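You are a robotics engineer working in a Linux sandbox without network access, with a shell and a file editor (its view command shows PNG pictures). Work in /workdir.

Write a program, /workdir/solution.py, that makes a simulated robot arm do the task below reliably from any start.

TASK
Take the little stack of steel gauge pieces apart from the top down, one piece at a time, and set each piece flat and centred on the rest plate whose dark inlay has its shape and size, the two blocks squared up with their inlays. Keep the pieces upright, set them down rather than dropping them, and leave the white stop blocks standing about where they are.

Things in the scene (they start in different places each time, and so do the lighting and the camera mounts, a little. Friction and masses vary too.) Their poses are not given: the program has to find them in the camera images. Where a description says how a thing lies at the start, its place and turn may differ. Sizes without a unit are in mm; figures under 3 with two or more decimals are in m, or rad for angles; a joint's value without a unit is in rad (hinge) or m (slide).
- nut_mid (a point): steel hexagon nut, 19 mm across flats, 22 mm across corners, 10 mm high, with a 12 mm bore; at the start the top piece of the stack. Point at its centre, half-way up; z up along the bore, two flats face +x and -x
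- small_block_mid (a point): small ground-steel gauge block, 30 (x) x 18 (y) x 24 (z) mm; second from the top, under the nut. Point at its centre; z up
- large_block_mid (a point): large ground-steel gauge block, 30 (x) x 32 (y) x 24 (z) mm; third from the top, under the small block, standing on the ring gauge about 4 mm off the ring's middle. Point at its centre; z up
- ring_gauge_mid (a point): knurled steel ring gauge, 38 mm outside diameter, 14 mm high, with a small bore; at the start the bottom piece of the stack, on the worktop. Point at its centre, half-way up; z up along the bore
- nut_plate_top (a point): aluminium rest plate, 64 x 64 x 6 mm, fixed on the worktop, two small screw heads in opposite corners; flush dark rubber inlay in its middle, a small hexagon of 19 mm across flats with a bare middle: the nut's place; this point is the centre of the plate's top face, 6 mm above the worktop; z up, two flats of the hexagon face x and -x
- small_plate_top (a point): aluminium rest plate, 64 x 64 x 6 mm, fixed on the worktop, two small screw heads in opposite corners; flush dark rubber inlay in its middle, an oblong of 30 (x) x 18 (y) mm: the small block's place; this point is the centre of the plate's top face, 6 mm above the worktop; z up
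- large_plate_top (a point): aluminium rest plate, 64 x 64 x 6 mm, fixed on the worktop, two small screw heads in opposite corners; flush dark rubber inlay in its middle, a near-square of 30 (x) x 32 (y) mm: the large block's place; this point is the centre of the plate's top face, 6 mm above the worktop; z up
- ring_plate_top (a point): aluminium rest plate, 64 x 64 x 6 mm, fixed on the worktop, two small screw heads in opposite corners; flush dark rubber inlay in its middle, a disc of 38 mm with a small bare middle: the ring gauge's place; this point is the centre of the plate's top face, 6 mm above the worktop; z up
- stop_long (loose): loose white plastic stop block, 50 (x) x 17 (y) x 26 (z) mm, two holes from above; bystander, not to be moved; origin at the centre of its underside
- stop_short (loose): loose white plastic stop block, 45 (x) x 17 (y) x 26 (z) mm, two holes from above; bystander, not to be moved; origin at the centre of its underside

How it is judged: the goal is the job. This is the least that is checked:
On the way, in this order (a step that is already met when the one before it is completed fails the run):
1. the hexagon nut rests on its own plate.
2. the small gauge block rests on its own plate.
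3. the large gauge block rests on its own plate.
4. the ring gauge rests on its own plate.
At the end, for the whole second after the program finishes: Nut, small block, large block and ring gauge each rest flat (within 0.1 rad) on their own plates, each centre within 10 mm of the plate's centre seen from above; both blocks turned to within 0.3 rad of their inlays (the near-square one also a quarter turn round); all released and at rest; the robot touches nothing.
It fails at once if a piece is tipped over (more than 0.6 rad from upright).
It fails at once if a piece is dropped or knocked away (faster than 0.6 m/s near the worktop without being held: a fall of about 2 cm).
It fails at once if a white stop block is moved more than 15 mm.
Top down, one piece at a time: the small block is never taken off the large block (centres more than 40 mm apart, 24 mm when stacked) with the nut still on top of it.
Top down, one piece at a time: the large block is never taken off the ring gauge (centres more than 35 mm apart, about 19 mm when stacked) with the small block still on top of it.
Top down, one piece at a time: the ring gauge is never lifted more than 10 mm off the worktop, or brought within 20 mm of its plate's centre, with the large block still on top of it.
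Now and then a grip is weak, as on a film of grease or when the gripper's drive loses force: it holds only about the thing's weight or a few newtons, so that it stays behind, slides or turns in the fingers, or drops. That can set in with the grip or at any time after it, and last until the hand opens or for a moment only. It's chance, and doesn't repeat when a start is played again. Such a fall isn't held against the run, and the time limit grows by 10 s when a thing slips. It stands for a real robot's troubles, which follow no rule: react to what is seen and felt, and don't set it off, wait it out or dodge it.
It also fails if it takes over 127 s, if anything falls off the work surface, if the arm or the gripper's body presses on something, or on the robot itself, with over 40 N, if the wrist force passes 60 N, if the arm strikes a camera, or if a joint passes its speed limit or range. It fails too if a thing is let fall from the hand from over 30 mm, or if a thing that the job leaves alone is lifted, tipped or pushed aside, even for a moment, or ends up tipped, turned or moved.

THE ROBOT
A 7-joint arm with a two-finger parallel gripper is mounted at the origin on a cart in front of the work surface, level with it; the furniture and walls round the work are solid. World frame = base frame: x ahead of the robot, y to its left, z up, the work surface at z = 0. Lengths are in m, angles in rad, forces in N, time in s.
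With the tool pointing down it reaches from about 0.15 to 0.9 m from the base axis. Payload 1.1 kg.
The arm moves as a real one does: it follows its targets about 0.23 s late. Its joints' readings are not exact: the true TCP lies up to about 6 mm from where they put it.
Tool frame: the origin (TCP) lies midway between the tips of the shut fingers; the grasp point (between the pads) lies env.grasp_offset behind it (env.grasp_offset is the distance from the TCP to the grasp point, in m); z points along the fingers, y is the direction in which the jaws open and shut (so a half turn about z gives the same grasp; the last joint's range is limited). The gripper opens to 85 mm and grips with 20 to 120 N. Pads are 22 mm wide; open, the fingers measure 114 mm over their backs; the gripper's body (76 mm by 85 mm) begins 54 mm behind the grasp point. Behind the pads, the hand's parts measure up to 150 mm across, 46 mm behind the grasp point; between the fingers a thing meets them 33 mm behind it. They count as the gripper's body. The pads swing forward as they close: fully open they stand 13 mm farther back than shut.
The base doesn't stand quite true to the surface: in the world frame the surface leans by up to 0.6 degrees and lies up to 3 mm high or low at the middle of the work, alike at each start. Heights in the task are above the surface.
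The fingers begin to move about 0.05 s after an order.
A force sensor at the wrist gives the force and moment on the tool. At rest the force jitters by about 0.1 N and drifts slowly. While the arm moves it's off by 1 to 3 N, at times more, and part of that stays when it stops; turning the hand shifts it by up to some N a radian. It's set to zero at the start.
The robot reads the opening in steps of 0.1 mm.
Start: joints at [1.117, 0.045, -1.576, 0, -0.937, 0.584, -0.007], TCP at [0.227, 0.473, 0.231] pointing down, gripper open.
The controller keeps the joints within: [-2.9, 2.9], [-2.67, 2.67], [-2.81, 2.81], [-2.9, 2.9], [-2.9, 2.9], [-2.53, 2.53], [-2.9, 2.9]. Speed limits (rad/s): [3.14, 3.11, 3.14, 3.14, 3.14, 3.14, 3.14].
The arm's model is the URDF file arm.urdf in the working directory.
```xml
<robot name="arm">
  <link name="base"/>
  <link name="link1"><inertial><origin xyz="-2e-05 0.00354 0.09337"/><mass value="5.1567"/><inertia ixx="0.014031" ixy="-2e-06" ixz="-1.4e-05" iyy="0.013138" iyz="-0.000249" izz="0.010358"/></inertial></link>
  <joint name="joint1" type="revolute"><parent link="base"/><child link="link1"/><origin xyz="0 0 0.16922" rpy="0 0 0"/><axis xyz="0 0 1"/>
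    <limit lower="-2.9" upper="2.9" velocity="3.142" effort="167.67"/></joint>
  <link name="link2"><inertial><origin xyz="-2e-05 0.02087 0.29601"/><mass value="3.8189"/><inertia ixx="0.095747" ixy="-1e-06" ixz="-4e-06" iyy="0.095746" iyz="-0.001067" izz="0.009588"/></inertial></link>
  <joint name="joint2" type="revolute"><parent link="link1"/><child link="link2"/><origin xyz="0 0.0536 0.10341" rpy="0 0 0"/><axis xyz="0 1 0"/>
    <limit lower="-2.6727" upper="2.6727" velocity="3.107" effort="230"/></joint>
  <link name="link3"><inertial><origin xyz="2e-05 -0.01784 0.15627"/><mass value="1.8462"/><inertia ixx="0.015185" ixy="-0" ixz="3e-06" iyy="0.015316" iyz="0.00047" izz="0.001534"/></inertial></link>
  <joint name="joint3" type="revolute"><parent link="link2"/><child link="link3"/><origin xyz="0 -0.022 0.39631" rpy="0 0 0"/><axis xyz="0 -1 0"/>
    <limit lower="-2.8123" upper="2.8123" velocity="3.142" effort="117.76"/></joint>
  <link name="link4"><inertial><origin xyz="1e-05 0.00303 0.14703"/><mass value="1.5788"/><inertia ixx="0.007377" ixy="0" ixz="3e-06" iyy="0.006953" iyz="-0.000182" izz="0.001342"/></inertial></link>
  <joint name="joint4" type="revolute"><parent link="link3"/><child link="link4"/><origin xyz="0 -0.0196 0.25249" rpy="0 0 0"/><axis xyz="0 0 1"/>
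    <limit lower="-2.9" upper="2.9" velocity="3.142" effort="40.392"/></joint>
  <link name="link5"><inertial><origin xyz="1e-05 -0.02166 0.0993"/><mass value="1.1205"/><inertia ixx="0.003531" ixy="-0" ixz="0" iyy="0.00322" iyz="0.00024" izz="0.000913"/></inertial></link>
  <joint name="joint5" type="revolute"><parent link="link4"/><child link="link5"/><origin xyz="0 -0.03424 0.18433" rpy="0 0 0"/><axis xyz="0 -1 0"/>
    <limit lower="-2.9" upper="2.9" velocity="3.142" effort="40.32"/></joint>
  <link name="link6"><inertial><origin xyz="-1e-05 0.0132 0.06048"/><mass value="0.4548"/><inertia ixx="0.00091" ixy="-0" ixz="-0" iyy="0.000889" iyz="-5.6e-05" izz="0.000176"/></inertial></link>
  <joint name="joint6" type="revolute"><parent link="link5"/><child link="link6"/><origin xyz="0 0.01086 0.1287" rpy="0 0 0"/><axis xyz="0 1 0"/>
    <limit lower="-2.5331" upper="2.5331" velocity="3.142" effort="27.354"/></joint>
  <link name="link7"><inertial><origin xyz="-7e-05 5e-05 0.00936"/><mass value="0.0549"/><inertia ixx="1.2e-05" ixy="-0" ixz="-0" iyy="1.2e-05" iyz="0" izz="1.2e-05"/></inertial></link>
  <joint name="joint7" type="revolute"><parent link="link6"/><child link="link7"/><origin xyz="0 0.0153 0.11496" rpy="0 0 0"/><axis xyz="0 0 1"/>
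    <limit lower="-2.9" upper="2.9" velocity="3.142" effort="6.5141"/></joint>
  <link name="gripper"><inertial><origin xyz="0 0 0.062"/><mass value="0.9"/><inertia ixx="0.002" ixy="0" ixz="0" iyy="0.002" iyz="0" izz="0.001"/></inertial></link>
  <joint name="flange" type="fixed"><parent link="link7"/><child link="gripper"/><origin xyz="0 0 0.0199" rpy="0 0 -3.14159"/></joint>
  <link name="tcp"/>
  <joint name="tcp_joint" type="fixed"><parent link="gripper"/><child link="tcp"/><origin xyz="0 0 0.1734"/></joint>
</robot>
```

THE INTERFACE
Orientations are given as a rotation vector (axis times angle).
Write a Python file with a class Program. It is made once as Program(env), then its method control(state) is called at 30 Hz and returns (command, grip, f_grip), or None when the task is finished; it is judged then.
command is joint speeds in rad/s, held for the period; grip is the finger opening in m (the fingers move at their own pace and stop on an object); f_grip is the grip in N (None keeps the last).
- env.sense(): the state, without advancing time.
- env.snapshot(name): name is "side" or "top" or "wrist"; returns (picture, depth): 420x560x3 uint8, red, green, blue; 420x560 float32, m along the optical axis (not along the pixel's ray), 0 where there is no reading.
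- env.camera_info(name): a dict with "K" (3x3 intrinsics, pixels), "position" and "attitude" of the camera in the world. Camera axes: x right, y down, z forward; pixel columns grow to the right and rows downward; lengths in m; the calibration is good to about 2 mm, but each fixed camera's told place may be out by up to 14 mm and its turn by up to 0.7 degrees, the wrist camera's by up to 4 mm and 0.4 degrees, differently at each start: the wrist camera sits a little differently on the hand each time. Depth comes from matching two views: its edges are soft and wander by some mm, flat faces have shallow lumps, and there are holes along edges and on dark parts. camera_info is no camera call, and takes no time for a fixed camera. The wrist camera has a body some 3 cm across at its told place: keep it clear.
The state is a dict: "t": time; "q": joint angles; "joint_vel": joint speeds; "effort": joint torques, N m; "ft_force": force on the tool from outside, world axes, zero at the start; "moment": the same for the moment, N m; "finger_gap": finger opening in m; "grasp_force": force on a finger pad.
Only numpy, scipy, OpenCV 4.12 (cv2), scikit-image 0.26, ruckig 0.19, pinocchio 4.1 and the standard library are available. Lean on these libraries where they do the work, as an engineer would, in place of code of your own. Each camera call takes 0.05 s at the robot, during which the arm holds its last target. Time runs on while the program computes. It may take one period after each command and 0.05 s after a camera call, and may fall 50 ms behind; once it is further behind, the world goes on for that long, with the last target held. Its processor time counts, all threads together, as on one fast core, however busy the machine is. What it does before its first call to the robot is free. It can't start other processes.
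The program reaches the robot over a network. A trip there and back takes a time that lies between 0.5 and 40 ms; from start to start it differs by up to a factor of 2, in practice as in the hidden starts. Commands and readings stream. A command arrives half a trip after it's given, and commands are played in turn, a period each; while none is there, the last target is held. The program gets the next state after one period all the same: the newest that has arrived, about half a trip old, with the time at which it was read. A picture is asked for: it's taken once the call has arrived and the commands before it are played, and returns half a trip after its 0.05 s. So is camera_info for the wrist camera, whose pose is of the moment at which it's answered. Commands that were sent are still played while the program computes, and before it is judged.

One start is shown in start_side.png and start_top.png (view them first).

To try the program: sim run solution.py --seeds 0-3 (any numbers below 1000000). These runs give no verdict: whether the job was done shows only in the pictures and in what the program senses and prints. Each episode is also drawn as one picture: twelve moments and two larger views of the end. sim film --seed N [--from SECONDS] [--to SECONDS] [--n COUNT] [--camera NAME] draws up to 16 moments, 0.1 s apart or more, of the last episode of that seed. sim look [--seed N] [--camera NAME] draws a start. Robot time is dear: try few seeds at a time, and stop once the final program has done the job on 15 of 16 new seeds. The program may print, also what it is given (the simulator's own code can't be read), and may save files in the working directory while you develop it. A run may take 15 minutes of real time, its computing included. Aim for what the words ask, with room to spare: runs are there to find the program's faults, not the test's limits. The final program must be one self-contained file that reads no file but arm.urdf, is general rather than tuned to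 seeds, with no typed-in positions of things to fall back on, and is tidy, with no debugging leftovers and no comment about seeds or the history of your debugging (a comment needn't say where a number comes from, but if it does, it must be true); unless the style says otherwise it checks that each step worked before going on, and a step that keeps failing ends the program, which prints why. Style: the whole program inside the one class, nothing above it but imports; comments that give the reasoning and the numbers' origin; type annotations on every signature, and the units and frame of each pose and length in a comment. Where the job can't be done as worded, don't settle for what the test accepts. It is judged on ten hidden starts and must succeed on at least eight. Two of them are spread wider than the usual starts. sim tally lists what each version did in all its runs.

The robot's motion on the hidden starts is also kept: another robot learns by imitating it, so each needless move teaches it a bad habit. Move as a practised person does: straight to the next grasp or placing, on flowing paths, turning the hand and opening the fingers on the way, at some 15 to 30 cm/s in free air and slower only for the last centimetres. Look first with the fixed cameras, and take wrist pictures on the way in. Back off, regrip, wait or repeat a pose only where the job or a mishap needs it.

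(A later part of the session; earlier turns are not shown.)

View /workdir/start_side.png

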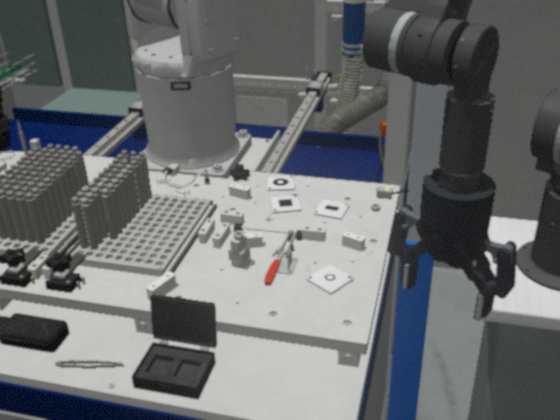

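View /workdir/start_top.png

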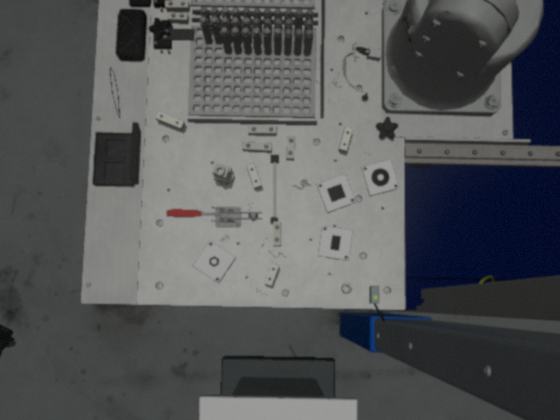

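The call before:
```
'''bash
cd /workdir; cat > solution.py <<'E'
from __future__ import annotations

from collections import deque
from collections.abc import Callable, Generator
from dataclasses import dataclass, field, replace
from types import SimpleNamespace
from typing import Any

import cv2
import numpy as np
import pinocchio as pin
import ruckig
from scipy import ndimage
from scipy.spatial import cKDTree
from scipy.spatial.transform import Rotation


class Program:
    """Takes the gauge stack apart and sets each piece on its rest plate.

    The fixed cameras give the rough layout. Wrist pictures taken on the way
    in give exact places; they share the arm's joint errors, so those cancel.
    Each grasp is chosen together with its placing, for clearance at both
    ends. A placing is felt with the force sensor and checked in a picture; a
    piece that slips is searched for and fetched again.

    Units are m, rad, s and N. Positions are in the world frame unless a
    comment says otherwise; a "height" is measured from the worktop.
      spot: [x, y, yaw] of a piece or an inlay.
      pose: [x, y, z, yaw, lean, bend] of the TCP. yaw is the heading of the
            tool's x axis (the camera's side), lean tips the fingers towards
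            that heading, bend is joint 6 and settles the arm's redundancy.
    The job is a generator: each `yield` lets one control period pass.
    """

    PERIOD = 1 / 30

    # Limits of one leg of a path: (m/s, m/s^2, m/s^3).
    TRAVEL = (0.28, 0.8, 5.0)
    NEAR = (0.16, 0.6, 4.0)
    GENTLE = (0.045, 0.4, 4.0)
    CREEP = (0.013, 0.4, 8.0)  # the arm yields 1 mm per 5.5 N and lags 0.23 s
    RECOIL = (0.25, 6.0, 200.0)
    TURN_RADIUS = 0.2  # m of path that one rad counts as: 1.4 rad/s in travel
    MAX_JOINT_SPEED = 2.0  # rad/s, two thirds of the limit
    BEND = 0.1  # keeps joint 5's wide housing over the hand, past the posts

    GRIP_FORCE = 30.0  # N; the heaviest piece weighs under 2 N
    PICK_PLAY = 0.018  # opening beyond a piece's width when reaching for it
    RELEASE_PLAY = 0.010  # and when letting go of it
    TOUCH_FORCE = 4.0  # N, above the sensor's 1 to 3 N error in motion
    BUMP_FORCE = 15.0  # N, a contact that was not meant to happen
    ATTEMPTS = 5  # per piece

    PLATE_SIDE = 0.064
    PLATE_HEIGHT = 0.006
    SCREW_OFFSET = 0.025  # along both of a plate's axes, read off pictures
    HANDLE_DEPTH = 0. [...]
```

        return speeds

    def brake(self) -> Generator[None, None, None]:
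        """Comes to a smooth stop on the present path."""
        for self.pace in np.linspace(0.85, 0.15, 6):
            yield
        self.legs, self.pace = [], 1.0

    def recoil(self) -> None:
        """Takes back the lead that the target has on the arm, after a contact."""
        self.legs, self.pace = [], 1.0
        self.go(np.r_[self.tcp(), self.target[3:]], self.RECOIL)

    def until(self, condition: Callable[[], bool], timeout: float = 8.0) -> Generator[None, None, None]:
        """Lets periods pass until the condition holds or the time is up."""
        deadline = self.state["t"] + timeout
        while not condition() and self.state["t"] < deadline:
            yield

    def goal(self) -> np.ndarray:
        """The pose at which the legs under way will end."""
        return self.target + sum(leg.change * (1 - leg.done) for leg in self.legs)

    def tcp(self) -> np.ndarray:
        """The TCP's position by the joint readings."""
        return self.tool_at(self.state["q"])[:3, 3]

    def behind(self) -> float:
        """Distance from the arm itself to the goal."""
        return float(np.linalg.norm(self.goal()[:3] - self.tcp()))

    def level_distance(self) -> float:
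        """The same, seen from above."""
        return float(np.linalg.norm(self.goal()[:2] - self.tcp()[:2]))

    def distance_left(self) -> float:
        """Distance from the target, which leads the arm, to the goal."""
        return float(np.linalg.norm((self.goal() - self.target)[:3]))

    def level_left(self) -> float:
        """Its horizontal part."""
        return float(np.linalg.norm((self.goal() - self.target)[:2]))

    def height_left(self) -> float:
        """Its vertical part."""
        return abs(float((self.goal() - self.target)[2]))

    def turn_left(self) -> float:
        """Yaw or lean that the target still has to make."""
        return float(np.abs((self.goal() - self.target)[3:5]).max())

    def force_change(self) -> np.ndarray:
        """Wrist force against 0.2 to 0.4 s ago, which takes out the drift."""
        return self.forces[-1] - np.median(list(self.forces)[:6], axis=0)

    def touching(self, margin: float) -> bool:
        """Whether something pushes up with `margin` times the touch force."""
        return bool(self.force_change()[2] > margin * self.TOUCH_FORCE)

    # ---------------------------------------------------------- kinematics

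    def tool_at(self, joints: np.ndarray) -> np.ndarray:
        """4x4, tool frame to world."""
        pin.framesForwardKinematics(self.model, self.data, np.asarray(joints, float))
        return self.data.oMf[self.tcp_frame].homogeneous

    def solve_joints(self, pose: np.ndarray, joints: np.ndarray, steps: int) -> np.ndarray:
        """Damped Newton steps from `joints` towards `pose`."""
        attitude = self.attitude(pose)
        for _ in range(steps):
            tool = self.tool_at(joints)
            error = np.r_[pose[:3] - tool[:3, 3], pin.log3(attitude @ tool[:3, :3].T), pose[5] - joints[5]]
            jacobian = np.vstack([pin.computeFrameJacobian(
                self.model, self.data, joints, self.tcp_frame, pin.LOCAL_WORLD_ALIGNED), np.eye(7)[5]])
            step = np.linalg.solve(jacobian.T @ jacobian + 1e-5 * np.eye(7), jacobian.T @ error)
            joints = joints + step / max(1, 2 * np.abs(step).max())
        return joints

    @staticmethod
    def attitude(pose: np.ndarray) -> np.ndarray:
        """3x3, tool axes in the world."""
        return pin.rpy.rpyToMatrix(np.pi, -pose[4], pose[3])

    @staticmethod
    def wrap(angle: Any, period: float) -> Any:
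        """The equivalent angle within half a period of zero."""
        return (angle + period / 2) % period - period / 2

    @staticmethod
    def up(rise: float) -> np.ndarray:
        """A change of pose straight up."""
        return np.array([0, 0, rise, 0, 0, 0])

    @staticmethod
    def slid(pose: np.ndarray, run: float) -> np.ndarray:
        """The pose moved level along its own heading."""
        return pose + run * np.array([np.cos(pose[3]), np.sin(pose[3]), 0, 0, 0, 0])

    # ------------------------------------------------------------ planning

    def choose_grasp(self, piece: Piece) -> tuple[Station, Hold]:
        """The cheapest grasp, counting the best placing that can follow it.

        Costs are in rad of turning. The hand points straight down and grips
        deep unless something is in the way, such as the clamp's handle over a
        plate; then it grips higher or leans. Cheap options come first, so the
        search mostly ends after one or two.
        """
        styles = [(0.0, 0.004 if piece.squared else 0.002, 0.0), (0.45, 0.002, 2.0), (0.8, 0.002, 3.0)]
        if piece.squared:
            styles.append((0.0, 0.010, 0.8))
        options = []
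        for lean, tip_gap, extra in styles:
            ahead, above = self.seat(piece, lean, tip_gap)
            for heading, width in piece.faces:
                length = piece.faces[:, 1].sum() - width if piece.squared else width + 0.003 * (piece.tall < 0.012)
                hold = self.Hold(width, length, heading + np.pi / 2, lean, ahead, above)
                for yaw in self.yaws(piece.spot, hold.turn, np.pi):
                    # The small block is steadier between its long faces.
                    narrow = 0.4 * (width > length + 0.005)
                    options.append((extra + narrow + self.turn_cost(piece.spot, yaw, self.goal()[3]), yaw, hold))
        around = self.obstacles(piece.spot[:2], 0.15, piece, piece.base)
        known: dict[tuple, Program.Station] = {}
        best, best_cost = None, np.inf
        for cost, yaw, hold in sorted(options, key=lambda option: option[0]):
            if cost >= best_cost:
                break
            pose = self.pose_for(piece.spot, piece.level + piece.base, yaw, hold)
            pick = self.rate(pose, piece, hold, self.PICK_PLAY, around, piece.level)
            if cost + pick.cost < best_cost:
                cost += pick.cost + self.choose_placing(piece, hold, yaw, known).cost
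                if cost < best_cost:
                    best, best_cost = (pick, hold), cost
        if best is None or best_cost > 100:
            raise self.Failure(f"no room for the hand to move the {piece.name}")
        self.last_pick = best[0].pose
        return best

    def choose_placing(self, piece: Piece, hold: Hold, from_yaw: float,
                       known: dict[tuple, Station] | None = None) -> Station:
        """The cheapest way to set the piece down; `known` caches ratings."""
        known = {} if known is None else known
        plate = self.plate_spot(piece)
        level = piece.plate_level if piece.plate is not None else piece.level
        if piece.squared:
            yaws = self.yaws(plate, hold.turn, self.squaring_step(piece))
            # A quarter turn round is allowed, but side to side is neater.
            extras = 0.5 * (np.abs(self.wrap(yaws - hold.turn - plate[2], np.pi)) > 0.1)
        else:
            yaws = self.yaws(np.r_[plate[:2], from_yaw], 0.0, np.pi / 12)
            extras = np.zeros(len(yaws))
        costs = extras + self.turn_cost(plate, yaws, from_yaw)
        around, best = None, self.Station(self.goal(), 0.0, 0.0, np.inf)
        for cost, yaw in sorted(zip(costs, yaws)):
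            if cost >= best.cost:
                break
            key = (round(yaw, 3), hold.width, hold.lean, hold.above)
            if key not in known:
                if around is None:
                    around = self.obstacles(plate[:2], 0.15, piece, self.PLATE_HEIGHT)
                pose = self.pose_for(plate, level + self.PLATE_HEIGHT, yaw, hold)
                known[key] = self.rate(pose, piece, hold, self.RELEASE_PLAY, around, level)
            if cost + known[key].cost < best.cost:
                best = replace(known[key], cost=cost + known[key].cost)
        return best

    @staticmethod
    def squaring_step(piece: Piece) -> float:
        """Turn between placings that are square with the inlay."""
        return np.pi / 2 if np.ptp(piece.faces[:, 1]) < 0.005 else np.pi

    @staticmethod
    def seat(piece: Piece, lean: float, tip_gap: float) -> tuple[float, float]:
        """Hold.ahead and Hold.above that centre the pads on the piece.

        The pads' lowest corner stays `tip_gap` above the piece's underside.
        """
        across, behind = np.meshgrid(np.linspace(-0.011, 0.011, 23), np.linspace(0, 0.0375, 38))
        forward = across * np.cos(lean) - behind * np.sin(lean)
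        upward = across * np.sin(lean) + behind * np.cos(lean)
        above = tip_gap - upward.min()
        return float(-forward[upward + above < piece.tall].mean()), float(above)

    def pose_for(self, spot: np.ndarray, underside: float, yaw: float, hold: Hold) -> np.ndarray:
        """The pose that holds a piece at `spot`, its underside at that world z."""
        return self.slid(np.r_[spot[:2], underside + hold.above, yaw, hold.lean, self.BEND], hold.ahead)

    def yaws(self, spot: np.ndarray, turn: float, step: float) -> np.ndarray:
        """Yaws `turn` from the spot's, in steps, that leave joint 7 some range."""
        outward = np.arctan2(spot[1], spot[0])
        offsets = self.wrap(spot[2] + turn - outward, step) + step * np.arange(-12, 13)
        return outward + offsets[np.abs(offsets) < 2.5]

    @staticmethod
    def turn_cost(spot: np.ndarray, yaw: Any, from_yaw: float) -> Any:
        """Turning costs, and so does winding joint 7 away from its middle."""
        return 0.5 * np.abs(yaw - from_yaw) + 0.08 * (yaw - np.arctan2(spot[1], spot[0])) ** 2

    def rate(self, pose: np.ndarray, piece: Piece, hold: Hold, play: float,
             points: np.ndarray, level: float) -> Station:
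        """Finds the way in and out at `pose` and prices its lack of room.

        `points` are obstacles as (x, y, height) over a worktop at z = `level`.
        """
        # Into the hand's level frame: from the TCP, ahead, sideways and up.
        turn = Rotation.from_euler("z", pose[3]).as_matrix()
        local = ((points + [0, 0, level] - pose[:3]) @ turn).astype(np.float32)
        local[:, 1] = np.abs(local[:, 1])
        local = local[local[:, 1] < 0.075]

        def lack(room: float) -> float:
            return 150 * max(self.ROOM - room, 0) + 2000 * max(0.002 - room, 0) + 100 * (room < -0.002)

        def cheapest_way(loaded: bool, floor: float) -> tuple[float, float]:
            ways = []
            for slide in (0.0, -0.03, 0.03, -0.06, 0.06):
                extra = 0.3 * (slide != 0) + 5 * abs(slide)
                if ways and min(ways)[0] <= floor + extra:
                    break
                path = [(x, 0.003) for x in np.arange(0, slide, 0.01 * np.sign(slide) or 1)]
                path += [(slide, z) for z in np.arange(0.003, 0.06, 0.012)]
                room = self.hand_room(local, path, piece, hold, loaded, 0.002 if loaded else play)
                ways.append((max(lack(room), floor) + extra, slide))
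            return min(ways)

        standing = lack(self.hand_room(local, [(0, 0)], piece, hold, True, play))
        if standing > 100:
            return self.Station(pose, 0.0, 0.0, standing)
        (loaded_cost, loaded_slide), (empty_cost, empty_slide) = (
            cheapest_way(loaded, standing) for loaded in (True, False))
        cost = max(loaded_cost, empty_cost) + lack(self.arm_room(pose) - 0.007)
        return self.Station(pose, loaded_slide, empty_slide, cost)

    @staticmethod
    def hand_room(local: np.ndarray, path: list[tuple[float, float]], piece: Piece,
                  hold: Hold, loaded: bool, play: float) -> float:
        """Least distance from obstacles to the hand along (ahead, up) offsets.

        `local` is (ahead, |sideways|, up) from the TCP. The fingers are taken
        to sweep from the piece's width to `play` more.
        """
        if not len(local):
            return np.inf
        offsets = np.array(path, np.float32)
        ahead, upward = local[:, 0] - offsets[:, :1], local[:, 2] - offsets[:, 1:]
        side = local[:, 1]
        cos, sin = float(np.cos(hold.lean)), float(np.sin(hold.lean))
        across, behind = np.abs(ahead * cos + upward * sin), upward * cos - ahead * sin
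        inner, outer = hold.width / 2, (hold.width + play) / 2
        # Half thickness, sideways span and span behind the TCP, measured in
        # the wrist camera's depth: tip, finger, two links and the body.
        boxes = ((0.011, inner, outer + 0.008, 0.0, 0.012),
                 (0.0135, inner, outer + 0.015, 0.010, 0.048),
                 (0.015, inner - 0.002, outer + 0.036, 0.047, 0.060),
                 (0.020, inner - 0.008, outer + 0.048, 0.058, 0.075),
                 (0.038, -1.0, 0.065, 0.072, 1.0))
        gaps = [np.maximum(np.maximum(across - half, np.maximum(low - side, side - high)),
                           np.maximum(front - behind, behind - back)).min()
                for half, low, high, front, back in boxes]
        if loaded:
            lengthwise = np.abs(ahead + hold.ahead)
            outside = (np.maximum(lengthwise - hold.length / 2, side - inner) if piece.squared
                       else np.hypot(lengthwise, side) - hold.length / 2)
            bottom = upward + hold.above
            gaps.append(np.maximum(outside, np.maximum(-bottom, bottom - piece.tall)).min())
        return float(min(gaps))

    def arm_room(self, pose: np.ndarray) -> float:
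        """Least distance from the arm to tall things; very negative if unreachable."""
        outward = np.arctan2(pose[1], pose[0])
        joints = self.solve_joints(pose, np.r_[outward, self.rest_joints[1:6], outward - pose[3]], 10)
        miss = np.linalg.norm(self.tool_at(joints)[:3, 3] - pose[:3])
        centres = np.array([self.data.oMi[joint].act(np.array(centre, float))
                            for joint, *centre, _ in self.ARM_SPHERES])
        # With the tool along the forearm the wrist is singular, and a wrist
        # drawn in to the base would meet the upper arm.
        if (miss > 0.001 or abs(joints[6]) > 2.7 or abs(joints[3]) > 1.5 or joints[4] - joints[5] > -0.45
                or np.linalg.norm(centres[4:, :2], axis=1).min() < 0.22):
            return -1.0
        distances = self.tall_points.query(centres - np.r_[self.shift(pose[:2]), 0])[0]
        return float((distances - np.array(self.ARM_SPHERES)[:, 4]).min())

    # -------------------------------------------------------- obstacle map

    def obstacles(self, centre: np.ndarray, reach: float, without: Piece | None = None,
                  floor: float | None = None) -> np.ndarray:
        """Obstacle points (x, y, height) within `reach` of the xy `centre`.

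        With a `floor` height only points above it are given, and the sides of
        things as well as their tops.
        """
        shift = self.shift(centre)
        rough = ndimage.shift(self.rough, shift / self.MAP_CELL, order=0)
        heights = np.where(np.isnan(self.fine), rough, self.fine)
        cells = np.argwhere(heights > 0.010)  # over plates and their screws
        tops = [np.c_[self.MAP_CORNER + cells * self.MAP_CELL, heights[tuple(cells.T)]]]
        for piece in self.pieces:
            if piece is not without and not (self.held_width and piece is self.next_piece()):
                tops.append(self.lay_out(piece.stencils["body"], piece.spot, piece.base + piece.tall))
            tops.append(self.lay_out(piece.stencils["slab"], self.plate_spot(piece), self.PLATE_HEIGHT))
        points = np.vstack(tops)
        points = points[np.linalg.norm(points[:, :2] - centre, axis=1) < reach]
        handle = self.top_camera + self.handle_rays * (self.top_camera[2] - self.handle_height) + np.r_[shift, 0]
        handle = handle[np.linalg.norm(handle[:, :2] - centre, axis=1) < reach]
        if floor is None:
            return np.vstack([points, handle])
        # The handle overhangs; all else is taken to stand on the worktop.
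        layers = [points - [0, 0, drop] for drop in np.arange(0, 0.07, 0.014)]
        points = np.vstack([*layers, handle, handle - [0, 0, self.HANDLE_DEPTH]])
        return points[points[:, 2] > floor + 0.002]

    def next_piece(self) -> Piece:
        """The piece whose turn it is."""
        return next(piece for piece in self.pieces if not piece.placed)

    @staticmethod
    def lay_out(flat: np.ndarray, spot: np.ndarray, height: float) -> np.ndarray:
        """Points (x, y) of a thing's own frame as (x, y, height) at its spot."""
        cos, sin = np.cos(spot[2]), np.sin(spot[2])
        return np.c_[spot[:2] + flat @ [[cos, sin], [-sin, cos]], np.full(len(flat), height)]

    def shift(self, near: np.ndarray) -> np.ndarray:
        """xy from the top camera's places to the wrist camera's, round `near`."""
        pairs = [(piece.rough_plate[:2], piece.plate[:2], 1.0) for piece in self.pieces if piece.plate is not None]
        pairs.append((*self.stack_seen, 0.1))  # its blurred depth is a poorer mark
        weights = [trust / (np.sum((fine - near) ** 2) + 0.01 ** 2) for _, fine, trust in pairs]
        return np.average([fine - rough for rough, fine, _ in pairs], axis=0, weights=weights)

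    def plate_spot(self, piece: Piece) -> np.ndarray:
        """The best knowledge of where the piece's plate is."""
        if piece.plate is not None:
            return piece.plate
        return piece.rough_plate + np.r_[self.shift(piece.rough_plate[:2]), 0]

    def to_map(self, xy: np.ndarray, heights: np.ndarray) -> np.ndarray:
        """The greatest of `heights` in each map cell, NaN in empty ones."""
        cells = np.rint((xy - self.MAP_CORNER) / self.MAP_CELL).astype(int)
        inside = ((cells >= 0) & (cells < self.MAP_SHAPE)).all(axis=1)
        grid = np.full(self.MAP_SHAPE, -1, np.float32)
        np.maximum.at(grid, tuple(cells[inside].T), heights[inside].astype(np.float32))
        return np.where(grid > -1, grid, np.nan)

    def map_view(self, view: View) -> np.ndarray:
        """The heights that a wrist picture shows, as a map, less the handle."""
        height = np.nan_to_num(view.height, nan=-1)
        # Depth smears each edge into a ramp behind it: keep flats and ridges.
        solid = (height > -0.02) & (cv2.dilate(height, np.ones((7, 7))) - height < 0.004)
        solid &= cv2.dilate(self.red(view).astype(np.uint8), np.ones((11, 11))) == 0
        solid[1::2], solid[:, 1::2] = False, False
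        return self.to_map(view.points[solid, :2], height[solid])

    def update_map(self, view: View) -> Generator[None, None, None]:
        """Adds what stands still in a wrist picture to the map."""
        yield
        heights = self.map_view(view)
        for piece in self.pieces:
            # An unseen stack is known only to 25 mm.
            heights[self.cells_near(piece.spot[:2], 0.03 if piece.seen else 0.055) & (heights > 0.008)] = np.nan
        self.fine = np.fmax(self.fine, heights)
        handle = view.height[self.red(view) & (view.height > 0.02)]
        if len(handle) > 800:
            self.handle_height = float(np.percentile(handle, 75))
        yield

    def cells_near(self, xy: np.ndarray, radius: float) -> np.ndarray:
        """Mask of the map cells within `radius` of `xy`."""
        rows, columns = np.ogrid[:self.MAP_SHAPE[0], :self.MAP_SHAPE[1]]
        centre = (xy - self.MAP_CORNER) / self.MAP_CELL
        return (rows - centre[0]) ** 2 + (columns - centre[1]) ** 2 < (radius / self.MAP_CELL) ** 2

    # ------------------------------------------------------------ pictures

    @staticmethod
    def placement(info: dict[str, Any]) -> np.ndarray:
        """4x4, camera frame to world, as told."""
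        return pin.SE3(Rotation.from_rotvec(info["attitude"]).as_matrix(), np.array(info["position"])).homogeneous

    @staticmethod
    def unproject(depth: np.ndarray, intrinsics: np.ndarray, camera: np.ndarray) -> np.ndarray:
        """A point per pixel in the frame that `camera` maps to; NaN in holes."""
        points = cv2.merge([(np.arange(depth.shape[1], dtype=np.float32) - np.float32(intrinsics[0, 2])) * depth,
                            (np.arange(depth.shape[0], dtype=np.float32)[:, None] - np.float32(intrinsics[1, 2])) * depth,
                            np.where(depth > 0, depth, np.float32(np.nan))])
        return cv2.transform(points, camera[:3] / [intrinsics[0, 0], intrinsics[1, 1], 1, 1])

    @staticmethod
    def fit_worktop(points: np.ndarray, bands: tuple[float, ...]) -> np.ndarray:
        """The plane z = plane . [x, y, 1] of the worktop, in narrowing bands."""
        points = points[::5, ::5].reshape(-1, 3)
        points = points[(np.abs(points[:, 2]) < 0.035) & (points[:, 0] > 0.25)]
        if len(points) < 200:
            raise Program.Failure("the worktop is not in view")
        basis = np.c_[points[:, :2], np.ones(len(points))]
        counts, edges = np.histogram(points[:, 2], np.arange(-0.035, 0.036, 0.002))
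        plane = np.array([0, 0, edges[ndimage.gaussian_filter1d(counts, bands[0] / 0.004).argmax()] + 0.001])
        for band in bands:
            near = np.abs(points[:, 2] - basis @ plane) < band
            plane = np.linalg.lstsq(basis[near], points[near, 2], rcond=None)[0]
        return plane

    def make_view(self, colour: np.ndarray, depth: np.ndarray, intrinsics: np.ndarray,
                  camera: np.ndarray, bands: tuple[float, ...]) -> View:
        """Turns a picture into points and heights over the worktop it shows."""
        points = self.unproject(cv2.medianBlur(depth, 3), intrinsics, camera)
        plane = self.fit_worktop(points, bands)
        height = points @ np.array([-plane[0], -plane[1], 1], np.float32) - np.float32(plane[2])
        grey = cv2.cvtColor(colour, cv2.COLOR_RGB2GRAY).astype(np.float32)
        return self.View(colour, grey, intrinsics, camera, points, height, plane)

    def fixed_view(self, name: str) -> View:
        """A fixed camera's picture, moved so that its worktop lies at z = 0."""
        colour, depth = self.env.snapshot(name)
        info = self.env.camera_info(name)
        camera, bands = self.placement(info), (0.012, 0.010, 0.008, 0.006, 0.006)
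        plane = self.fit_worktop(self.unproject(depth, info["K"], camera), bands)
        middle = self.MAP_CORNER + self.MAP_CELL * np.array(self.MAP_SHAPE) / 2
        levelling = Rotation.from_rotvec([-plane[1], plane[0], 0]).as_matrix()
        camera[:3, :3] = levelling @ camera[:3, :3]
        camera[:3, 3] = levelling @ (camera[:3, 3] - np.r_[middle, plane @ np.r_[middle, 1]]) + np.r_[middle, 0]
        return self.make_view(colour, depth, info["K"], camera, bands)

    def wrist_view(self) -> View:
        """A wrist picture, placed by the joint readings either side of it."""
        before = self.env.sense()
        colour, depth = self.env.snapshot("wrist")
        after = self.env.sense()
        # The picture is taken at the start of the call's 0.05 s.
        share = 1 - 0.05 / max(after["t"] - before["t"], 0.05)
        tool = self.tool_at(before["q"] + share * (after["q"] - before["q"]))
        return self.make_view(colour, depth, self.wrist_intrinsics, tool @ self.mount, (0.004, 0.003, 0.002))

    def hide_hand(self, view: View) -> None:
        """Blanks the hand, its load and the smear round them in `view.height`."""
        to_tool = self.mount @ np.linalg.inv(view.camera)
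        along = view.points @ to_tool[2, :3].astype(np.float32) + np.float32(to_tool[2, 3])
        across = view.points @ to_tool[0, :3].astype(np.float32) + np.float32(to_tool[0, 3])
        reach = 0.02 if self.held_width else 0.0
        hand = (along < reach) & (np.abs(across) < 0.025 + reach / 2)
        view.height[cv2.dilate(hand.astype(np.uint8), np.ones((13, 13))) > 0] = np.nan

    @staticmethod
    def red(view: View) -> np.ndarray:
        """Mask of the pixels on the clamp's red handle."""
        colour = view.colour.astype(np.int16)
        return 2 * colour[..., 0] > 3 * np.maximum(colour[..., 1], colour[..., 2]) + 20

    @staticmethod
    def sample(image: np.ndarray, intrinsics: np.ndarray, camera: np.ndarray, points: np.ndarray) -> np.ndarray:
        """The image's values at a grid of 3-D points; NaN outside the picture."""
        rays = (points - camera[:3, 3]) @ camera[:3, :3] @ intrinsics.T
        pixels = (rays[..., :2] / rays[..., 2:]).astype(np.float32)
        return cv2.remap(image.astype(np.float32, copy=False), pixels, None, cv2.INTER_LINEAR, borderValue=np.nan)

    @staticmethod
    def grid(half: float, cell: float) -> np.ndarray:
        """Offsets (x, y) of a square grid; rows run along x, columns along y."""
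        steps = cell * np.arange(-round(half / cell), round(half / cell) + 1)
        return np.stack(np.meshgrid(steps, steps, indexing="ij"), axis=-1)

    def rectify(self, view: View, image: np.ndarray, xy: np.ndarray, height: float) -> np.ndarray:
        """The image's values where it sees the grid `xy` at that height."""
        z = xy @ view.plane[:2] + view.plane[2] + height
        return self.sample(image, view.intrinsics, view.camera, np.dstack([xy, z]))

    # ------------------------------------------------- shapes and matching

    @staticmethod
    def inset(faces: np.ndarray, bore: float, xy: np.ndarray, yaw: float) -> np.ndarray:
        """How far points lie inside a turned outline; negative outside."""
        normals = np.array([np.cos(faces[:, 0] + yaw), np.sin(faces[:, 0] + yaw)])
        inside = (faces[:, 1] / 2 - np.abs(xy @ normals)).min(axis=-1)
        return np.minimum(inside, np.linalg.norm(xy, axis=-1) - bore / 2) if bore else inside

    def draw_stencils(self, piece: Piece) -> None:
        """Draws the piece and its plate, at a range of yaws, for matching."""
        square = np.array([(0, self.PLATE_SIDE), (np.pi / 2, self.PLATE_SIDE)])

        def signed(inset: np.ndarray) -> np.ndarray:
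            # +1 inside, -1 on a 5 mm rim outside.
            return (np.clip(inset / 0.001, -1, 1) * (inset > -0.005)).astype(np.float32)

        def dark(yaw: float) -> np.ndarray:
            # The inlay and two screw heads, as blurred as a fixed camera has them.
            xy = self.grid(0.042, 0.002)
            screw = self.lay_out(np.full((1, 2), self.SCREW_OFFSET), np.array([0, 0, yaw]), 0)[0, :2]
            heads = 0.0035 - np.minimum(np.linalg.norm(xy - screw, axis=-1), np.linalg.norm(xy + screw, axis=-1))
            ink = np.clip(0.5 + self.inset(piece.faces, piece.bore, xy, yaw) / 0.002, 0, 1)
            ink += 0.8 * np.clip(0.5 + heads / 0.002, 0, 1)
            return cv2.GaussianBlur(ink.astype(np.float32), (0, 0), 0.8)

        yaws = np.arange(0, piece.period - 1e-6, np.pi / 24)
        fine, coarse = self.grid(0.028, 0.001), self.grid(0.033, 0.003)
        headings = np.linspace(0, 2 * np.pi, 72, endpoint=False) + 0.01
        rays = np.c_[np.cos(headings), np.sin(headings)]
        normals = np.c_[np.cos(piece.faces[:, 0]), np.sin(piece.faces[:, 0])]
        spans = piece.faces[:, 1] / 2 / np.abs(rays @ normals.T)
        edge = np.c_[rays * spans.min(axis=1)[:, None], normals[spans.argmin(axis=1)]]
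        if piece.bore:
            edge = np.vstack([edge, np.c_[rays * piece.bore / 2, rays][::3]])
        piece.stencils = {
            "yaws": yaws,
            "top": np.array([signed(self.inset(piece.faces, piece.bore, fine, yaw)) for yaw in yaws]),
            "edge": edge,  # rows (x, y, normal x, normal y)
            "dark": np.array([dark(yaw) for yaw in np.arange(18) * np.pi / 18]),
            "body": coarse[self.inset(piece.faces, 0, coarse, 0) > -0.001],
            "slab": coarse[np.abs(self.inset(square, 0, coarse, 0)) < 0.0015],
        }

    def match(self, piece: Piece, labels: np.ndarray, yaws: np.ndarray) -> tuple[np.ndarray, float, float]:
        """Best fit of the piece's outline to a 1 mm grid of labels.

        Labels are +1 on the shape, -1 off it and 0 where hidden. `yaws` masks
        the stencils to try. Returns the spot from the grid's middle, the share
        of the shape that is in view, and how well that share agrees (-1 to 1).
        """
        stencils = piece.stencils["top"][yaws]
        scores = np.array([cv2.matchTemplate(labels, stencil, cv2.TM_CCORR) for stencil in stencils])
        turn, row, column = np.unravel_index(scores.argmax(), scores.shape)
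        stencil = stencils[turn]
        product = labels[row:row + len(stencil), column:column + len(stencil)] * stencil
        on = stencil > 0
        agreement = min(product[part].sum() / max(np.abs(product[part]).sum(), 1) for part in (on, ~on))
        offset = 0.001 * (np.array([row, column]) - (scores.shape[1] - 1) / 2)
        visible = np.abs(product[on]).sum() / stencil[on].sum()
        return np.r_[offset, piece.stencils["yaws"][yaws][turn]], float(visible), float(agreement)

    def snap_to_edges(self, view: View, piece: Piece, spot: np.ndarray, height: float, spread: float) -> np.ndarray:
        """Refines a spot on the picture's edges, which are sharper than the depth's.

        Tries 2 mm each way and yaws within `spread`.
        """
        cell, half = 0.0005, 0.028
        xy = spot[:2] + self.grid(half, cell)
        shade = cv2.GaussianBlur(np.log(self.rectify(view, view.grey, xy, height) + 10), (0, 0), 1.0)
        slopes = np.nan_to_num(np.dstack(np.gradient(shade)))
        # Edges count by their direction; strength matters only while faint.
        slopes /= np.linalg.norm(slopes, axis=2, keepdims=True) + 0.02
        slopes[~(self.rectify(view, view.height, xy, height) < height + 0.006)
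               & ~np.isnan(self.rectify(view, view.points[..., 2], xy, height))] = 0
        offsets = np.rint(self.grid(0.002, cell).reshape(-1, 1, 2) / cell).astype(int)
        best, best_score = spot, -np.inf
        for yaw in spot[2] + np.linspace(-spread, spread, 1 + 2 * round(spread / 0.035)):
            turned = np.array([0, 0, yaw])
            places, normals = (self.lay_out(part, turned, 0)[:, :2] for part in np.hsplit(piece.stencils["edge"], 2))
            cells = np.rint((places + half) / cell).astype(int) + offsets
            found = slopes[cells[..., 0], cells[..., 1]]
            across = np.abs(found[..., 0] * normals[:, 0] + found[..., 1] * normals[:, 1])
            along = np.abs(found[..., 0] * normals[:, 1] - found[..., 1] * normals[:, 0])
            scores = (across - along).mean(axis=1) - 0.002 * np.linalg.norm(offsets[:, 0], axis=1)
            if scores.max() > best_score:
                best, best_score = np.r_[spot[:2] + cell * offsets[scores.argmax(), 0], yaw], scores.max()
        return best

    # ------------------------------------------------ wrist camera's tasks

    def calibrate_mount(self) -> None:
        """Corrects the wrist camera's told place by where it sees the pads."""
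        colour, depth = self.env.snapshot("wrist")
        info = self.env.camera_info("wrist")
        self.wrist_intrinsics = info["K"]
        self.mount = np.linalg.inv(self.tool_at(self.env.sense()["q"])) @ self.placement(info)
        x, y, z = np.moveaxis(self.unproject(depth, info["K"], self.mount), 2, 0)  # tool frame
        grey = cv2.cvtColor(colour, cv2.COLOR_RGB2GRAY)
        step = 0.0002
        alongs = self.STRIP_TIP_Z + np.arange(-0.024, 0.012, step)
        asides = np.arange(-0.012, 0.012, step)
        width, flank = round(self.STRIP_WIDTH / step), 5
        strip_x = np.median(x[(np.abs(np.abs(y) - self.STRIP_INNER_Y - 0.002) < 0.006)
                              & (np.abs(z - self.STRIP_TIP_Z + 0.017) < 0.01) & (x > 0)])
        for _ in range(2):  # the second round has the strips' true plane
            found = []
            for side in (-1, 1):
                aside, along = np.meshgrid(side * (self.STRIP_INNER_Y + asides), alongs)
                points = np.dstack([np.full_like(along, strip_x), aside, along])
                shade = np.log(self.sample(grey, info["K"], self.mount, points) + 5)
                rise = np.gradient(ndimage.gaussian_filter1d(np.median(shade[:50], axis=0), 1.5))
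                # The strip is bright between the black pad and the black finger.
                edge = flank + np.minimum(rise[:-width], -rise[width:])[flank:].argmax()
                contrast = shade[:, edge + flank] - shade[:, edge - flank]
                tip = 50 + np.argmax(contrast[50:] < 0.5 * np.median(contrast[:75]))
                seen_x = self.sample(x, info["K"], self.mount, points)[:75, edge + flank:edge + width - flank]
                found.append((np.nanmedian(seen_x), side * asides[edge], alongs[tip]))
            strip_x = np.mean(found, axis=0)[0]
        error = np.mean(found, axis=0) - [self.STRIP_X, 0, self.STRIP_TIP_Z]
        if not (np.abs(error).max() < 0.009 and np.ptp(found, axis=0).max() < 0.003):
            print("The pads were not seen clearly; using the wrist camera's told place.")
            return
        self.mount[:3, 3] -= error

    def look(self, piece: Piece | None) -> Generator[None, None, bool]:
        """Takes a wrist picture and learns all it can; says if `piece` was found."""
        view = self.wrist_view()
        found = piece is not None and self.locate_piece(view, piece, 0.012 if piece.seen else 0.035)
        yield
        lower = self.pieces[self.pieces.index(piece) + 1:] if found else []
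        if lower and piece.base > 0.01:
            if not lower[0].seen:
                for below in lower:
                    below.spot, below.level = piece.spot.copy(), piece.level
                if piece is self.pieces[0]:
                    self.stack_seen[1] = piece.spot[:2]
            if self.locate_piece(view, lower[0], 0.010, covered=True):
                for below in lower[1:]:
                    below.spot, below.seen = lower[0].spot.copy(), True
        for other in self.pieces:
            if not other.placed and self.locate_plate(view, other):
                yield
        yield from self.update_map(view)
        return found

    def locate_piece(self, view: View, piece: Piece, reach: float, covered: bool = False) -> bool:
        """Measures the piece's top face within `reach` of where it is thought to be."""
        self.hide_hand(view)
        top = piece.base + piece.tall
        rise = self.rectify(view, view.height, piece.spot[:2] + self.grid(0.028 + reach, 0.001), top) - top
        labels = (np.abs(rise) < 0.004).astype(np.float32) - (rise < -0.004)
        offset, visible, agreement = self.match(piece, labels, np.ones(len(piece.stencils["yaws"]), bool))
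        self.last_fit = (visible, agreement)
        if visible < (0.2 if covered else 0.5) or agreement < 0.45:
            return False
        # In depth the nut looks round; the ring has no yaw at all.
        spread = 0.14 if piece.squared else np.pi / 6 * (len(piece.faces) == 3)
        piece.spot = self.snap_to_edges(view, piece, offset + np.r_[piece.spot[:2], 0], top, spread)
        piece.level, piece.seen = float(view.plane @ np.r_[piece.spot[:2], 1]), True
        return True

    def locate_plate(self, view: View, piece: Piece) -> bool:
        """Measures the piece's inlay, if this is a better view than before."""
        self.hide_hand(view)
        guess = self.plate_spot(piece)
        marks = self.pieces[0].seen or any(other.plate is not None for other in self.pieces)
        xy = guess[:2] + self.grid(0.028 + (0.018 if marks else 0.03), 0.001)
        grey = self.rectify(view, view.grey, xy, self.PLATE_HEIGHT)
        # Dark rubber leaves holes in the depth, so only what is known to be
        # in front of the plate is left out.
        blocked = ((view.height > 0.011) | (np.isnan(view.height) & ~np.isnan(view.points[..., 2]))).astype(np.uint8)
        blocked = cv2.dilate(cv2.morphologyEx(blocked, cv2.MORPH_CLOSE, np.ones((15, 15))), np.ones((5, 5)))
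        clear = self.rectify(view, blocked, xy, self.PLATE_HEIGHT) < 0.5
        if clear.mean() < 0.3:
            return False
        # Even in the arm's shadow the plate is over twice as bright as its inlay.
        darkest = np.percentile(grey[clear], 1)
        labels = np.where(clear, np.clip((1.6 * darkest + 5 - grey) / (0.2 * darkest + 2), -1, 1), 0)
        yaws = np.abs(self.wrap(piece.stencils["yaws"] - guess[2], piece.period)) < 0.3
        offset, visible, agreement = self.match(piece, labels.astype(np.float32), yaws)
        spot = offset + np.r_[guess[:2], 0]
        weight = visible ** 2 / np.linalg.norm(view.camera[:3, 3] - np.r_[spot[:2], 0]) ** 2
        self.last_fit = (visible, agreement)
        if visible < 0.4 or agreement < 0.6 or weight < piece.plate_weight:
            return False
        spot = self.snap_to_edges(view, piece, spot, self.PLATE_HEIGHT, 0.105 * (len(piece.faces) < 12))
        if len(piece.faces) > 2:  # such an inlay does not show the plate's yaw well
            spot[2] = guess[2]
        piece.plate, piece.plate_weight = spot, weight
        piece.plate_level = float(view.plane @ np.r_[spot[:2], 1])
        return True

    def check_hold(self, view: View, piece: Piece, hold: Hold) -> Hold:
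        """The hold, corrected if the piece has slid or turned in the fingers."""
        tool = view.camera @ np.linalg.inv(self.mount)
        points = (view.points[::2, ::2].reshape(-1, 3) - tool[:3, 3]) @ tool[:3, :3]  # tool frame
        points = points[np.abs(points[:, 1]) < hold.width / 2 - 0.002]
        cos, sin = np.cos(hold.lean), np.sin(hold.lean)
        # (ahead, up) from where the middle of the top face should be.
        profile = points[:, ::2] @ [[cos, sin], [sin, -cos]] + [hold.ahead, hold.above - piece.tall]
        profile = profile[(np.abs(profile[:, 0]) < 0.03) & (np.abs(profile[:, 1] + 0.005) < 0.02)]
        if len(profile) < 40:
            return hold
        best_tip, face = 0.0, np.zeros(len(profile), bool)
        for tip in sorted(np.arange(-0.6, 0.61, 0.04), key=abs):
            depths = profile @ [-np.sin(tip), np.cos(tip)]
            counts, edges = np.histogram(depths, np.arange(-0.04, 0.04, 0.0005))
            flat = np.abs(depths - edges[np.convolve(counts, np.ones(3), "same").argmax()] - 0.00025) < 0.0008
            if flat.sum() > face.sum():
                best_tip, face = tip, flat
        along = profile[face] @ [np.cos(best_tip), np.sin(best_tip)]
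        middle = profile[face].mean(axis=0)
        middle += (np.percentile(along, [3, 97]).mean() - along.mean()) * np.array([np.cos(best_tip), np.sin(best_tip)])
        self.last_hold = (best_tip, middle, face.sum())
        # A piece tipped by less than 0.15 rad settles flat as it is set down.
        tip = best_tip if abs(best_tip) > 0.15 else 0.0
        if not tip and np.abs(middle).max() < 0.003:
            return hold
        print(f"{piece.name}: moved in the fingers by {np.linalg.norm(middle) * 1000:.0f} mm and {tip:.2f} rad")
        # The TCP as the piece sees it, once the hand leans back by `tip`.
        from_top = np.array([hold.ahead, hold.above - piece.tall]) - middle
        ahead, above = from_top @ [[np.cos(tip), -np.sin(tip)], [np.sin(tip), np.cos(tip)]] + [0, piece.tall]
        lean = hold.lean - tip
        return replace(hold, lean=lean, ahead=ahead, above=max(above, 0.001 + 0.011 * abs(np.sin(lean))))

    def search(self, view: View, piece: Piece, near: np.ndarray) -> bool:
        """Looks for a lost piece among the things that the map does not have."""
        self.hide_hand(view)
        points = self.obstacles(near, 0.45, piece)
        known = cv2.dilate(np.nan_to_num(self.to_map(points[:, :2], points[:, 2])), np.ones((3, 3)))
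        heights = self.map_view(view)
        blobs, count = ndimage.label(cv2.dilate((heights - known > 0.006).astype(np.uint8), np.ones((2, 2))))
        fits = []
        for blob in (blobs == label for label in range(1, count + 1)):
            top = float(np.nanpercentile(heights[blob], 70))
            if 15 < blob.sum() < 400 and piece.tall - 0.003 < top < 0.08:
                middle = self.MAP_CORNER + self.MAP_CELL * np.argwhere(blob).mean(axis=0)
                guess = replace(piece, spot=np.r_[middle, 0], base=max(top - piece.tall, 0.0))
                if self.locate_piece(view, guess, 0.012):
                    fits.append((self.last_fit[1], guess))
        if fits:
            found = max(fits, key=lambda fit: fit[0])[1]
            piece.spot, piece.base, piece.level, piece.seen = found.spot, found.base, found.level, True
        return bool(fits)

    # ------------------------------------------------ fixed cameras' tasks

    def survey(self) -> None:
        """Finds the worktop, the obstacles, the stack and the plates."""
        view = self.fixed_view("top")
        known = ~np.isnan(view.height)
        heights = self.to_map(view.points[known, :2], view.height[known])
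        heights = heights[tuple(ndimage.distance_transform_edt(np.isnan(heights), return_indices=True)[1])]
        heights = cv2.medianBlur(heights, 3)
        flats = ndimage.label(ndimage.binary_opening(np.abs(heights) < 0.012, iterations=2))[0]
        worktop = flats == np.bincount(flats[flats > 0]).argmax()
        worktop = ndimage.binary_fill_holes(ndimage.binary_closing(worktop, iterations=10))

        self.top_camera = view.camera[:3, 3]
        tall = view.points[::2, ::2][view.height[::2, ::2] > 0.12]
        # The arm itself is in the picture, near the line from base to hand.
        side = np.array([-self.target[1], self.target[0]]) / np.linalg.norm(self.target[:2])
        self.tall_points = cKDTree(tall[np.abs(tall[:, :2] @ side) > 0.16])

        red = self.red(view) & (np.linalg.norm(view.points[..., :2], axis=2) < 0.9) & (view.height > 0)
        red = self.red(view) & (cv2.dilate(red.astype(np.uint8), np.ones((9, 9))) > 0)
        if red.any():
            pixels = np.argwhere(red)[:, ::-1]
            rays = np.c_[pixels, np.ones(len(pixels))] @ np.linalg.inv(view.intrinsics).T @ view.camera[:3, :3].T
            self.handle_rays = rays / -rays[:, 2:]
            self.handle_height = float(np.nanpercentile(view.height[red], 90))
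            handle = self.top_camera + self.handle_rays * (self.top_camera[2] - self.handle_height)
            covered = ~np.isnan(self.to_map(handle[:, :2], handle[:, 2]))
            heights[ndimage.binary_dilation(covered, iterations=5)] = 0

        stack = self.find_stack(heights, worktop)
        self.stack_seen[:] = stack
        for piece in self.pieces:
            piece.spot = np.r_[stack, 0]
        # The depth's lumps reach 12 mm, and its blur takes 6 mm off narrow things.
        self.rough = np.where((heights > 0.013) & ~self.cells_near(stack, 0.033), heights + 0.006, 0)
        self.find_plates(view, worktop, heights)

    def find_stack(self, heights: np.ndarray, worktop: np.ndarray) -> np.ndarray:
        """xy of the one narrow heap that is as tall as the stack."""
        radius = np.linalg.norm(self.grid(0.03, self.MAP_CELL), axis=2)
        # The stack's profile, as blurred as the top camera has it.
        heap = np.interp(radius, [0.004, 0.013, 0.024], [0.066, 0.048, 0]).astype(np.float32)
        padded = np.pad(np.clip(heights, 0, 0.12), len(heap) // 2)
        misfit = np.sqrt(cv2.matchTemplate(padded, heap, cv2.TM_SQDIFF) / (heap ** 2).sum())
        misfit[~worktop] = np.inf
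        self.last_stack = (misfit.min(), misfit)
        if misfit.min() > 0.6:
            raise self.Failure("the top camera does not show the stack")
        return self.MAP_CORNER + self.MAP_CELL * np.array(np.unravel_index(misfit.argmin(), misfit.shape))

    def find_plates(self, top: View, worktop: np.ndarray, heights: np.ndarray) -> None:
        """Finds each plate from above, or from the side if the handle hides it."""
        allowed = ndimage.binary_erosion(worktop, iterations=7) & (ndimage.uniform_filter(heights, 7) < 0.016)
        found = self.match_plates(top, allowed)
        self.last_found = [found]
        missing = [piece for piece in self.pieces if found[piece][1] < 0.7]
        if 0 < len(missing) < len(self.pieces):
            beside = self.match_plates(self.fixed_view("side"), ndimage.binary_dilation(allowed, iterations=8))
            self.last_found.append(beside)
            shifts = [found[piece][0] - beside[piece][0] for piece in self.pieces if piece not in missing]
            for piece in missing:
                if beside[piece][1] > found[piece][1]:
                    found[piece] = (beside[piece][0] + np.median(shifts, axis=0) * [1, 1, 0], beside[piece][1])
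        for piece, (spot, score) in found.items():
            if score < 0.5:
                raise self.Failure(f"the fixed cameras do not show the {piece.name}'s plate")
            piece.rough_plate = spot

    def match_plates(self, view: View, allowed: np.ndarray) -> dict[Piece, tuple[np.ndarray, float]]:
        """Each plate's spot, within the map mask `allowed`, and its score up to 1."""
        cells = np.argwhere(allowed)
        low, high = (self.MAP_CORNER + self.MAP_CELL * cell for cell in (cells.min(axis=0), cells.max(axis=0)))
        xy = np.stack(np.meshgrid(*(np.arange(a - 0.044, b + 0.044, 0.002) for a, b in zip(low, high)),
                                  indexing="ij"), axis=-1)
        grey = np.nan_to_num(self.rectify(view, view.grey, xy, self.PLATE_HEIGHT))
        hidden = cv2.dilate(self.red(view).astype(np.uint8), np.ones((5, 5)))
        shown = (self.rectify(view, hidden, xy, self.PLATE_HEIGHT) < 0.5).astype(np.float32)
        # Darkness against the surroundings; a plate may itself be 15 % darker.
        ground = cv2.medianBlur(grey.astype(np.uint8), 35).astype(np.float32) + 1
        ink = np.clip(0.85 - grey / ground, 0, 1) * shown
        disc = (np.linalg.norm(self.grid(0.042, 0.002), axis=2) < 0.041).astype(np.float32)
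        energy = cv2.filter2D(ink ** 2, -1, disc)
        free = ndimage.map_coordinates(allowed, np.moveaxis((xy - self.MAP_CORNER) / self.MAP_CELL, 2, 0), order=0)
        scores, yaws = {}, {}
        for piece in self.pieces:
            stencils = piece.stencils["dark"]
            # Normalised correlation over the part that the handle leaves free;
            # a plate mostly hidden cannot score high.
            power = cv2.filter2D(shown, -1, (stencils ** 2).mean(axis=0))
            fits = np.array([cv2.filter2D(ink, -1, stencil) for stencil in stencils])
            scores[piece] = free * fits.max(axis=0) / np.sqrt((energy + 0.3) * np.maximum(power, 0.6 * power.max()))
            yaws[piece] = fits.argmax(axis=0) * np.pi / len(stencils)
        found = {}
        while scores:  # the surest first; it takes its place from the others
            piece = max(scores, key=lambda key: scores[key].max())
            score = scores.pop(piece)
            cell = np.unravel_index(score.argmax(), score.shape)
            found[piece] = (np.r_[xy[cell], yaws[piece][cell]], float(score[cell]))
            for other in scores.values():
                other[np.linalg.norm(xy - xy[cell], axis=2) < 0.06] = 0
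        return found
E
cat > off.py <<'E'
from dev import *
import time, solution, sys
class Env:
    def __init__(s,d): s.d=d
    def snapshot(s,n): return s.d[n][0]
    def camera_info(s,n): return s.d[n][1]
    def sense(s): return s.d['state']
def boot(f):
    d=pickle.load(open(f,'rb'));p=solution.Program(Env(d));p.state=d['state']
    p.joints=d['state']['q'].copy();p.rest_joints=p.joints.copy();t=fk(p.joints);p.target=np.r_[t[:3,3],np.arctan2(t[1,0],t[0,0]),0,p.joints[5]]
    return d,p
if __name__=='__main__':
  cv2.setNumThreads(1)
  for f in sorted(glob.glob('data/s*')):
    d,p=boot(f)
    t0=time.process_time();p.calibrate_mount();t1=time.process_time();p.survey();t2=time.process_time()
    m0,mf=p.last_stack;mf=mf.copy();mf[p.cells_near(p.stack_seen[0],.04)]=9
    print(f,(1000*(p.mount[:3,3]-[0.0727,-0.0079,-0.1443])).round(1),'stack',p.stack_seen[0],round(m0,2),mf.min().round(2),'h',round(p.handle_height,3),len(p.handle_rays),'t',round(t1-t0,3),round(t2-t1,3))
    for fd in p.last_found: print('    ',*[f"{k.name[:5]} {fd[k][0].round(3)} {fd[k][1]:.2f}" for k in p.pieces])
E
python off.py
```

```text
The pads were not seen clearly; using the wrist camera's told place.
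data/s00.pkl [ 0. -0.  0.] stack [ 0.426 -0.168] 0.25 0.57 h 0.045 224 t 0.018 0.492
     nut [ 0.587 -0.189  0.175] 0.82 small [0.625 0.219 2.618] 0.93 large [ 0.581 -0.081  2.793] 0.95 ring  [0.453 0.241 2.967] 0.94
data/s01.pkl [0.9 2.4 2. ] stack [0.603 0.159] 0.38 0.55 h 0.051 237 t 0.011 0.471
     nut [ 0.603 -0.156  2.967] 0.86 small [0.427 0.236 0.   ] 0.97 large [ 0.439 -0.134  0.   ] 0.97 ring  [ 0.519 -0.052  2.793] 0.96
data/s02.pkl [ 2.4 -0.6  0.8] stack [ 0.588 -0.024] 0.28 0.54 h 0.046 218 t 0.011 0.508
     nut [ 0.47  -0.077  2.618] 0.89 small [ 0.632 -0.177  2.793] 0.95 large [0.432 0.111 0.175] 0.97 ring  [0.61  0.205 2.793] 0.95
The pads were not seen clearly; using the wrist camera's told place.
data/s03.pkl [ 0. -0.  0.] stack [ 0.6   -0.147] 0.36 0.56 h 0.04 218 t 0.016 0.489
     nut [0.635 0.15  2.793] 0.84 small [0.417 0.204 0.   ] 0.97 large [ 0.483 -0.21   0.524] 0.97 ring  [ 0.447 -0.102  2.967] 0.97
The pads were not seen clearly; using the wrist camera's told place.
data/s04.pkl [ 0. -0.  0.] stack [ 0.552 -0.045] 0.3 0.52 h 0.048 245 t 0.011 0.495
     nut [ 0.486 -0.18   2.793] 0.85 small [0.534 0.222 1.571] 1.01 large [ 0.69  -0.218  1.396] 0.83 ring  [0.406 0.192 0.175] 0.96
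The pads were not seen clearly; using the wrist camera's told place.
data/s05.pkl [ 0. -0.  0.] stack [0.453 0.081] 0.24 0.58 h 0.042 215 t 0.01 0.459
     nut [ 0.471 -0.124  2.618] 0.87 small [0.567 0.208 2.793] 0.95 large [ 0.561 -0.058  0.349] 0.96 ring  [ 0.555 -0.196  2.618] 0.96
The pads were not seen clearly; using the wrist camera's told place.
data/s06.pkl [ 0.  -0.   0.1] stack [0.435 0.222] 0.18 0.59 h 0.046 204 t 0.011 0.52
     nut [ 0.58  -0.165  2.967] 0.86 small [ 0.476 -0.143  0.349] 0.95 large [ 0.572 -0.047  0.349] 0.96 ring  [0.574 0.225 0.   ] 0.96
The pads were not seen clearly; using the wrist camera's told place.
data/s07.pkl [ 0.  -0.   0.1] stack [0.597 0.159] 0.25 0.55 h 0.049 242 t 0.012 0.479
     nut [ 0.578 -0.068  0.349] 0.85 small [ 0.562 -0.182  2.793] 0.95 large [0.41 0.14 0.  ] 0.97 ring  [ 0.47  -0.092  0.524] 0.96
data/s08.pkl [-0.2  1.4  2.6] stack [0.438 0.18 ] 0.25 0.52 h 0.045 221 t 0.012 0.531
     nut [0.635 0.21  2.967] 0.89 small [ 0.459 -0.204  2.793] 0.96 large [ 0.585 -0.2    2.967] 0.97 ring  [ 0.545 -0.088  0.175] 0.97
The pads were not seen clearly; using the wrist camera's told place.
data/s09.pkl [ 0.  -0.   0.1] stack [0.66  0.183] 0.36 0.61 h 0.042 217 t 0.012 0.544
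     nut [ 0.441 -0.068  0.524] 0.85 small [ 0.655 -0.122  2.618] 0.95 large [ 0.495 -0.178  0.349] 0.97 ring  [0.445 0.2   0.349] 0.96
data/s10.pkl [1.5 2.2 0.1] stack [ 0.564 -0.06 ] 0.23 0.58 h 0.045 212 t 0.011 0.52
     nut [ 0.519 -0.191  0.349] 0.86 small [0.567 0.229 2.967] 0.94 large [0.405 0.135 0.524] 0.96 ring  [ 0.447 -0.119  0.524] 0.95
data/s11.pkl [ 2.7 -1.2 -0.4] stack [ 0.42  -0.069] 0.24 0.56 h 0.045 238 t 0.015 0.558
     nut [ 0.606 -0.135  2.618] 0.74 small [0.37  0.217 0.   ] 0.94 large [ 0.472 -0.157  0.349] 0.97 ring  [0.608 0.145 0.   ] 0.94
The pads were not seen clearly; using the wrist camera's told place.
data/s12.pkl [ 0.  -0.   0.1] stack [0.609 0.195] 0.28 0.58 h 0.045 215 t 0.012 0.473
     nut [ 0.448 -0.185  2.618] 0.86 small [ 0.6   -0.203  0.   ] 0.96 large [ 0.484 -0.073  0.   ] 0.97 ring  [0.416 0.181 2.793] 0.96
The pads were not seen clearly; using the wrist camera's told place.
data/s13.pkl [ 0.  -0.   0.1] stack [0.45 0.12] 0.19 0.61 h 0.048 220 t 0.01 0.462
     nut [ 0.469 -0.047  2.618] 0.84 small [ 0.483 -0.155  0.349] 0.95 large [ 0.621 -0.151  2.967] 0.96 ring  [0.533 0.245 0.   ] 0.77
The pads were not seen clearly; using the wrist camera's told place.
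data/s14.pkl [ 0.  -0.   0.1] stack [ 0.531 -0.057] 0.25 0.62 h 0.044 238 t 0.011 0.473
     nut [0.441 0.254 0.349] 0.82 small [0.607 0.23  2.618] 0.96 large [ 0.455 -0.15   0.   ] 0.97 ring  [ 0.571 -0.16   2.967] 0.96
data/s15.pkl [-1.   3.3  3.4] stack [0.651 0.159] 0.25 0.58 h 0.047 200 t 0.012 0.456
     nut [0.408 0.203 2.967] 0.85 small [ 0.582 -0.147  0.349] 0.95 large [ 0.476 -0.195  0.524] 0.97 ring  [ 0.476 -0.065  0.524] 0.97
```

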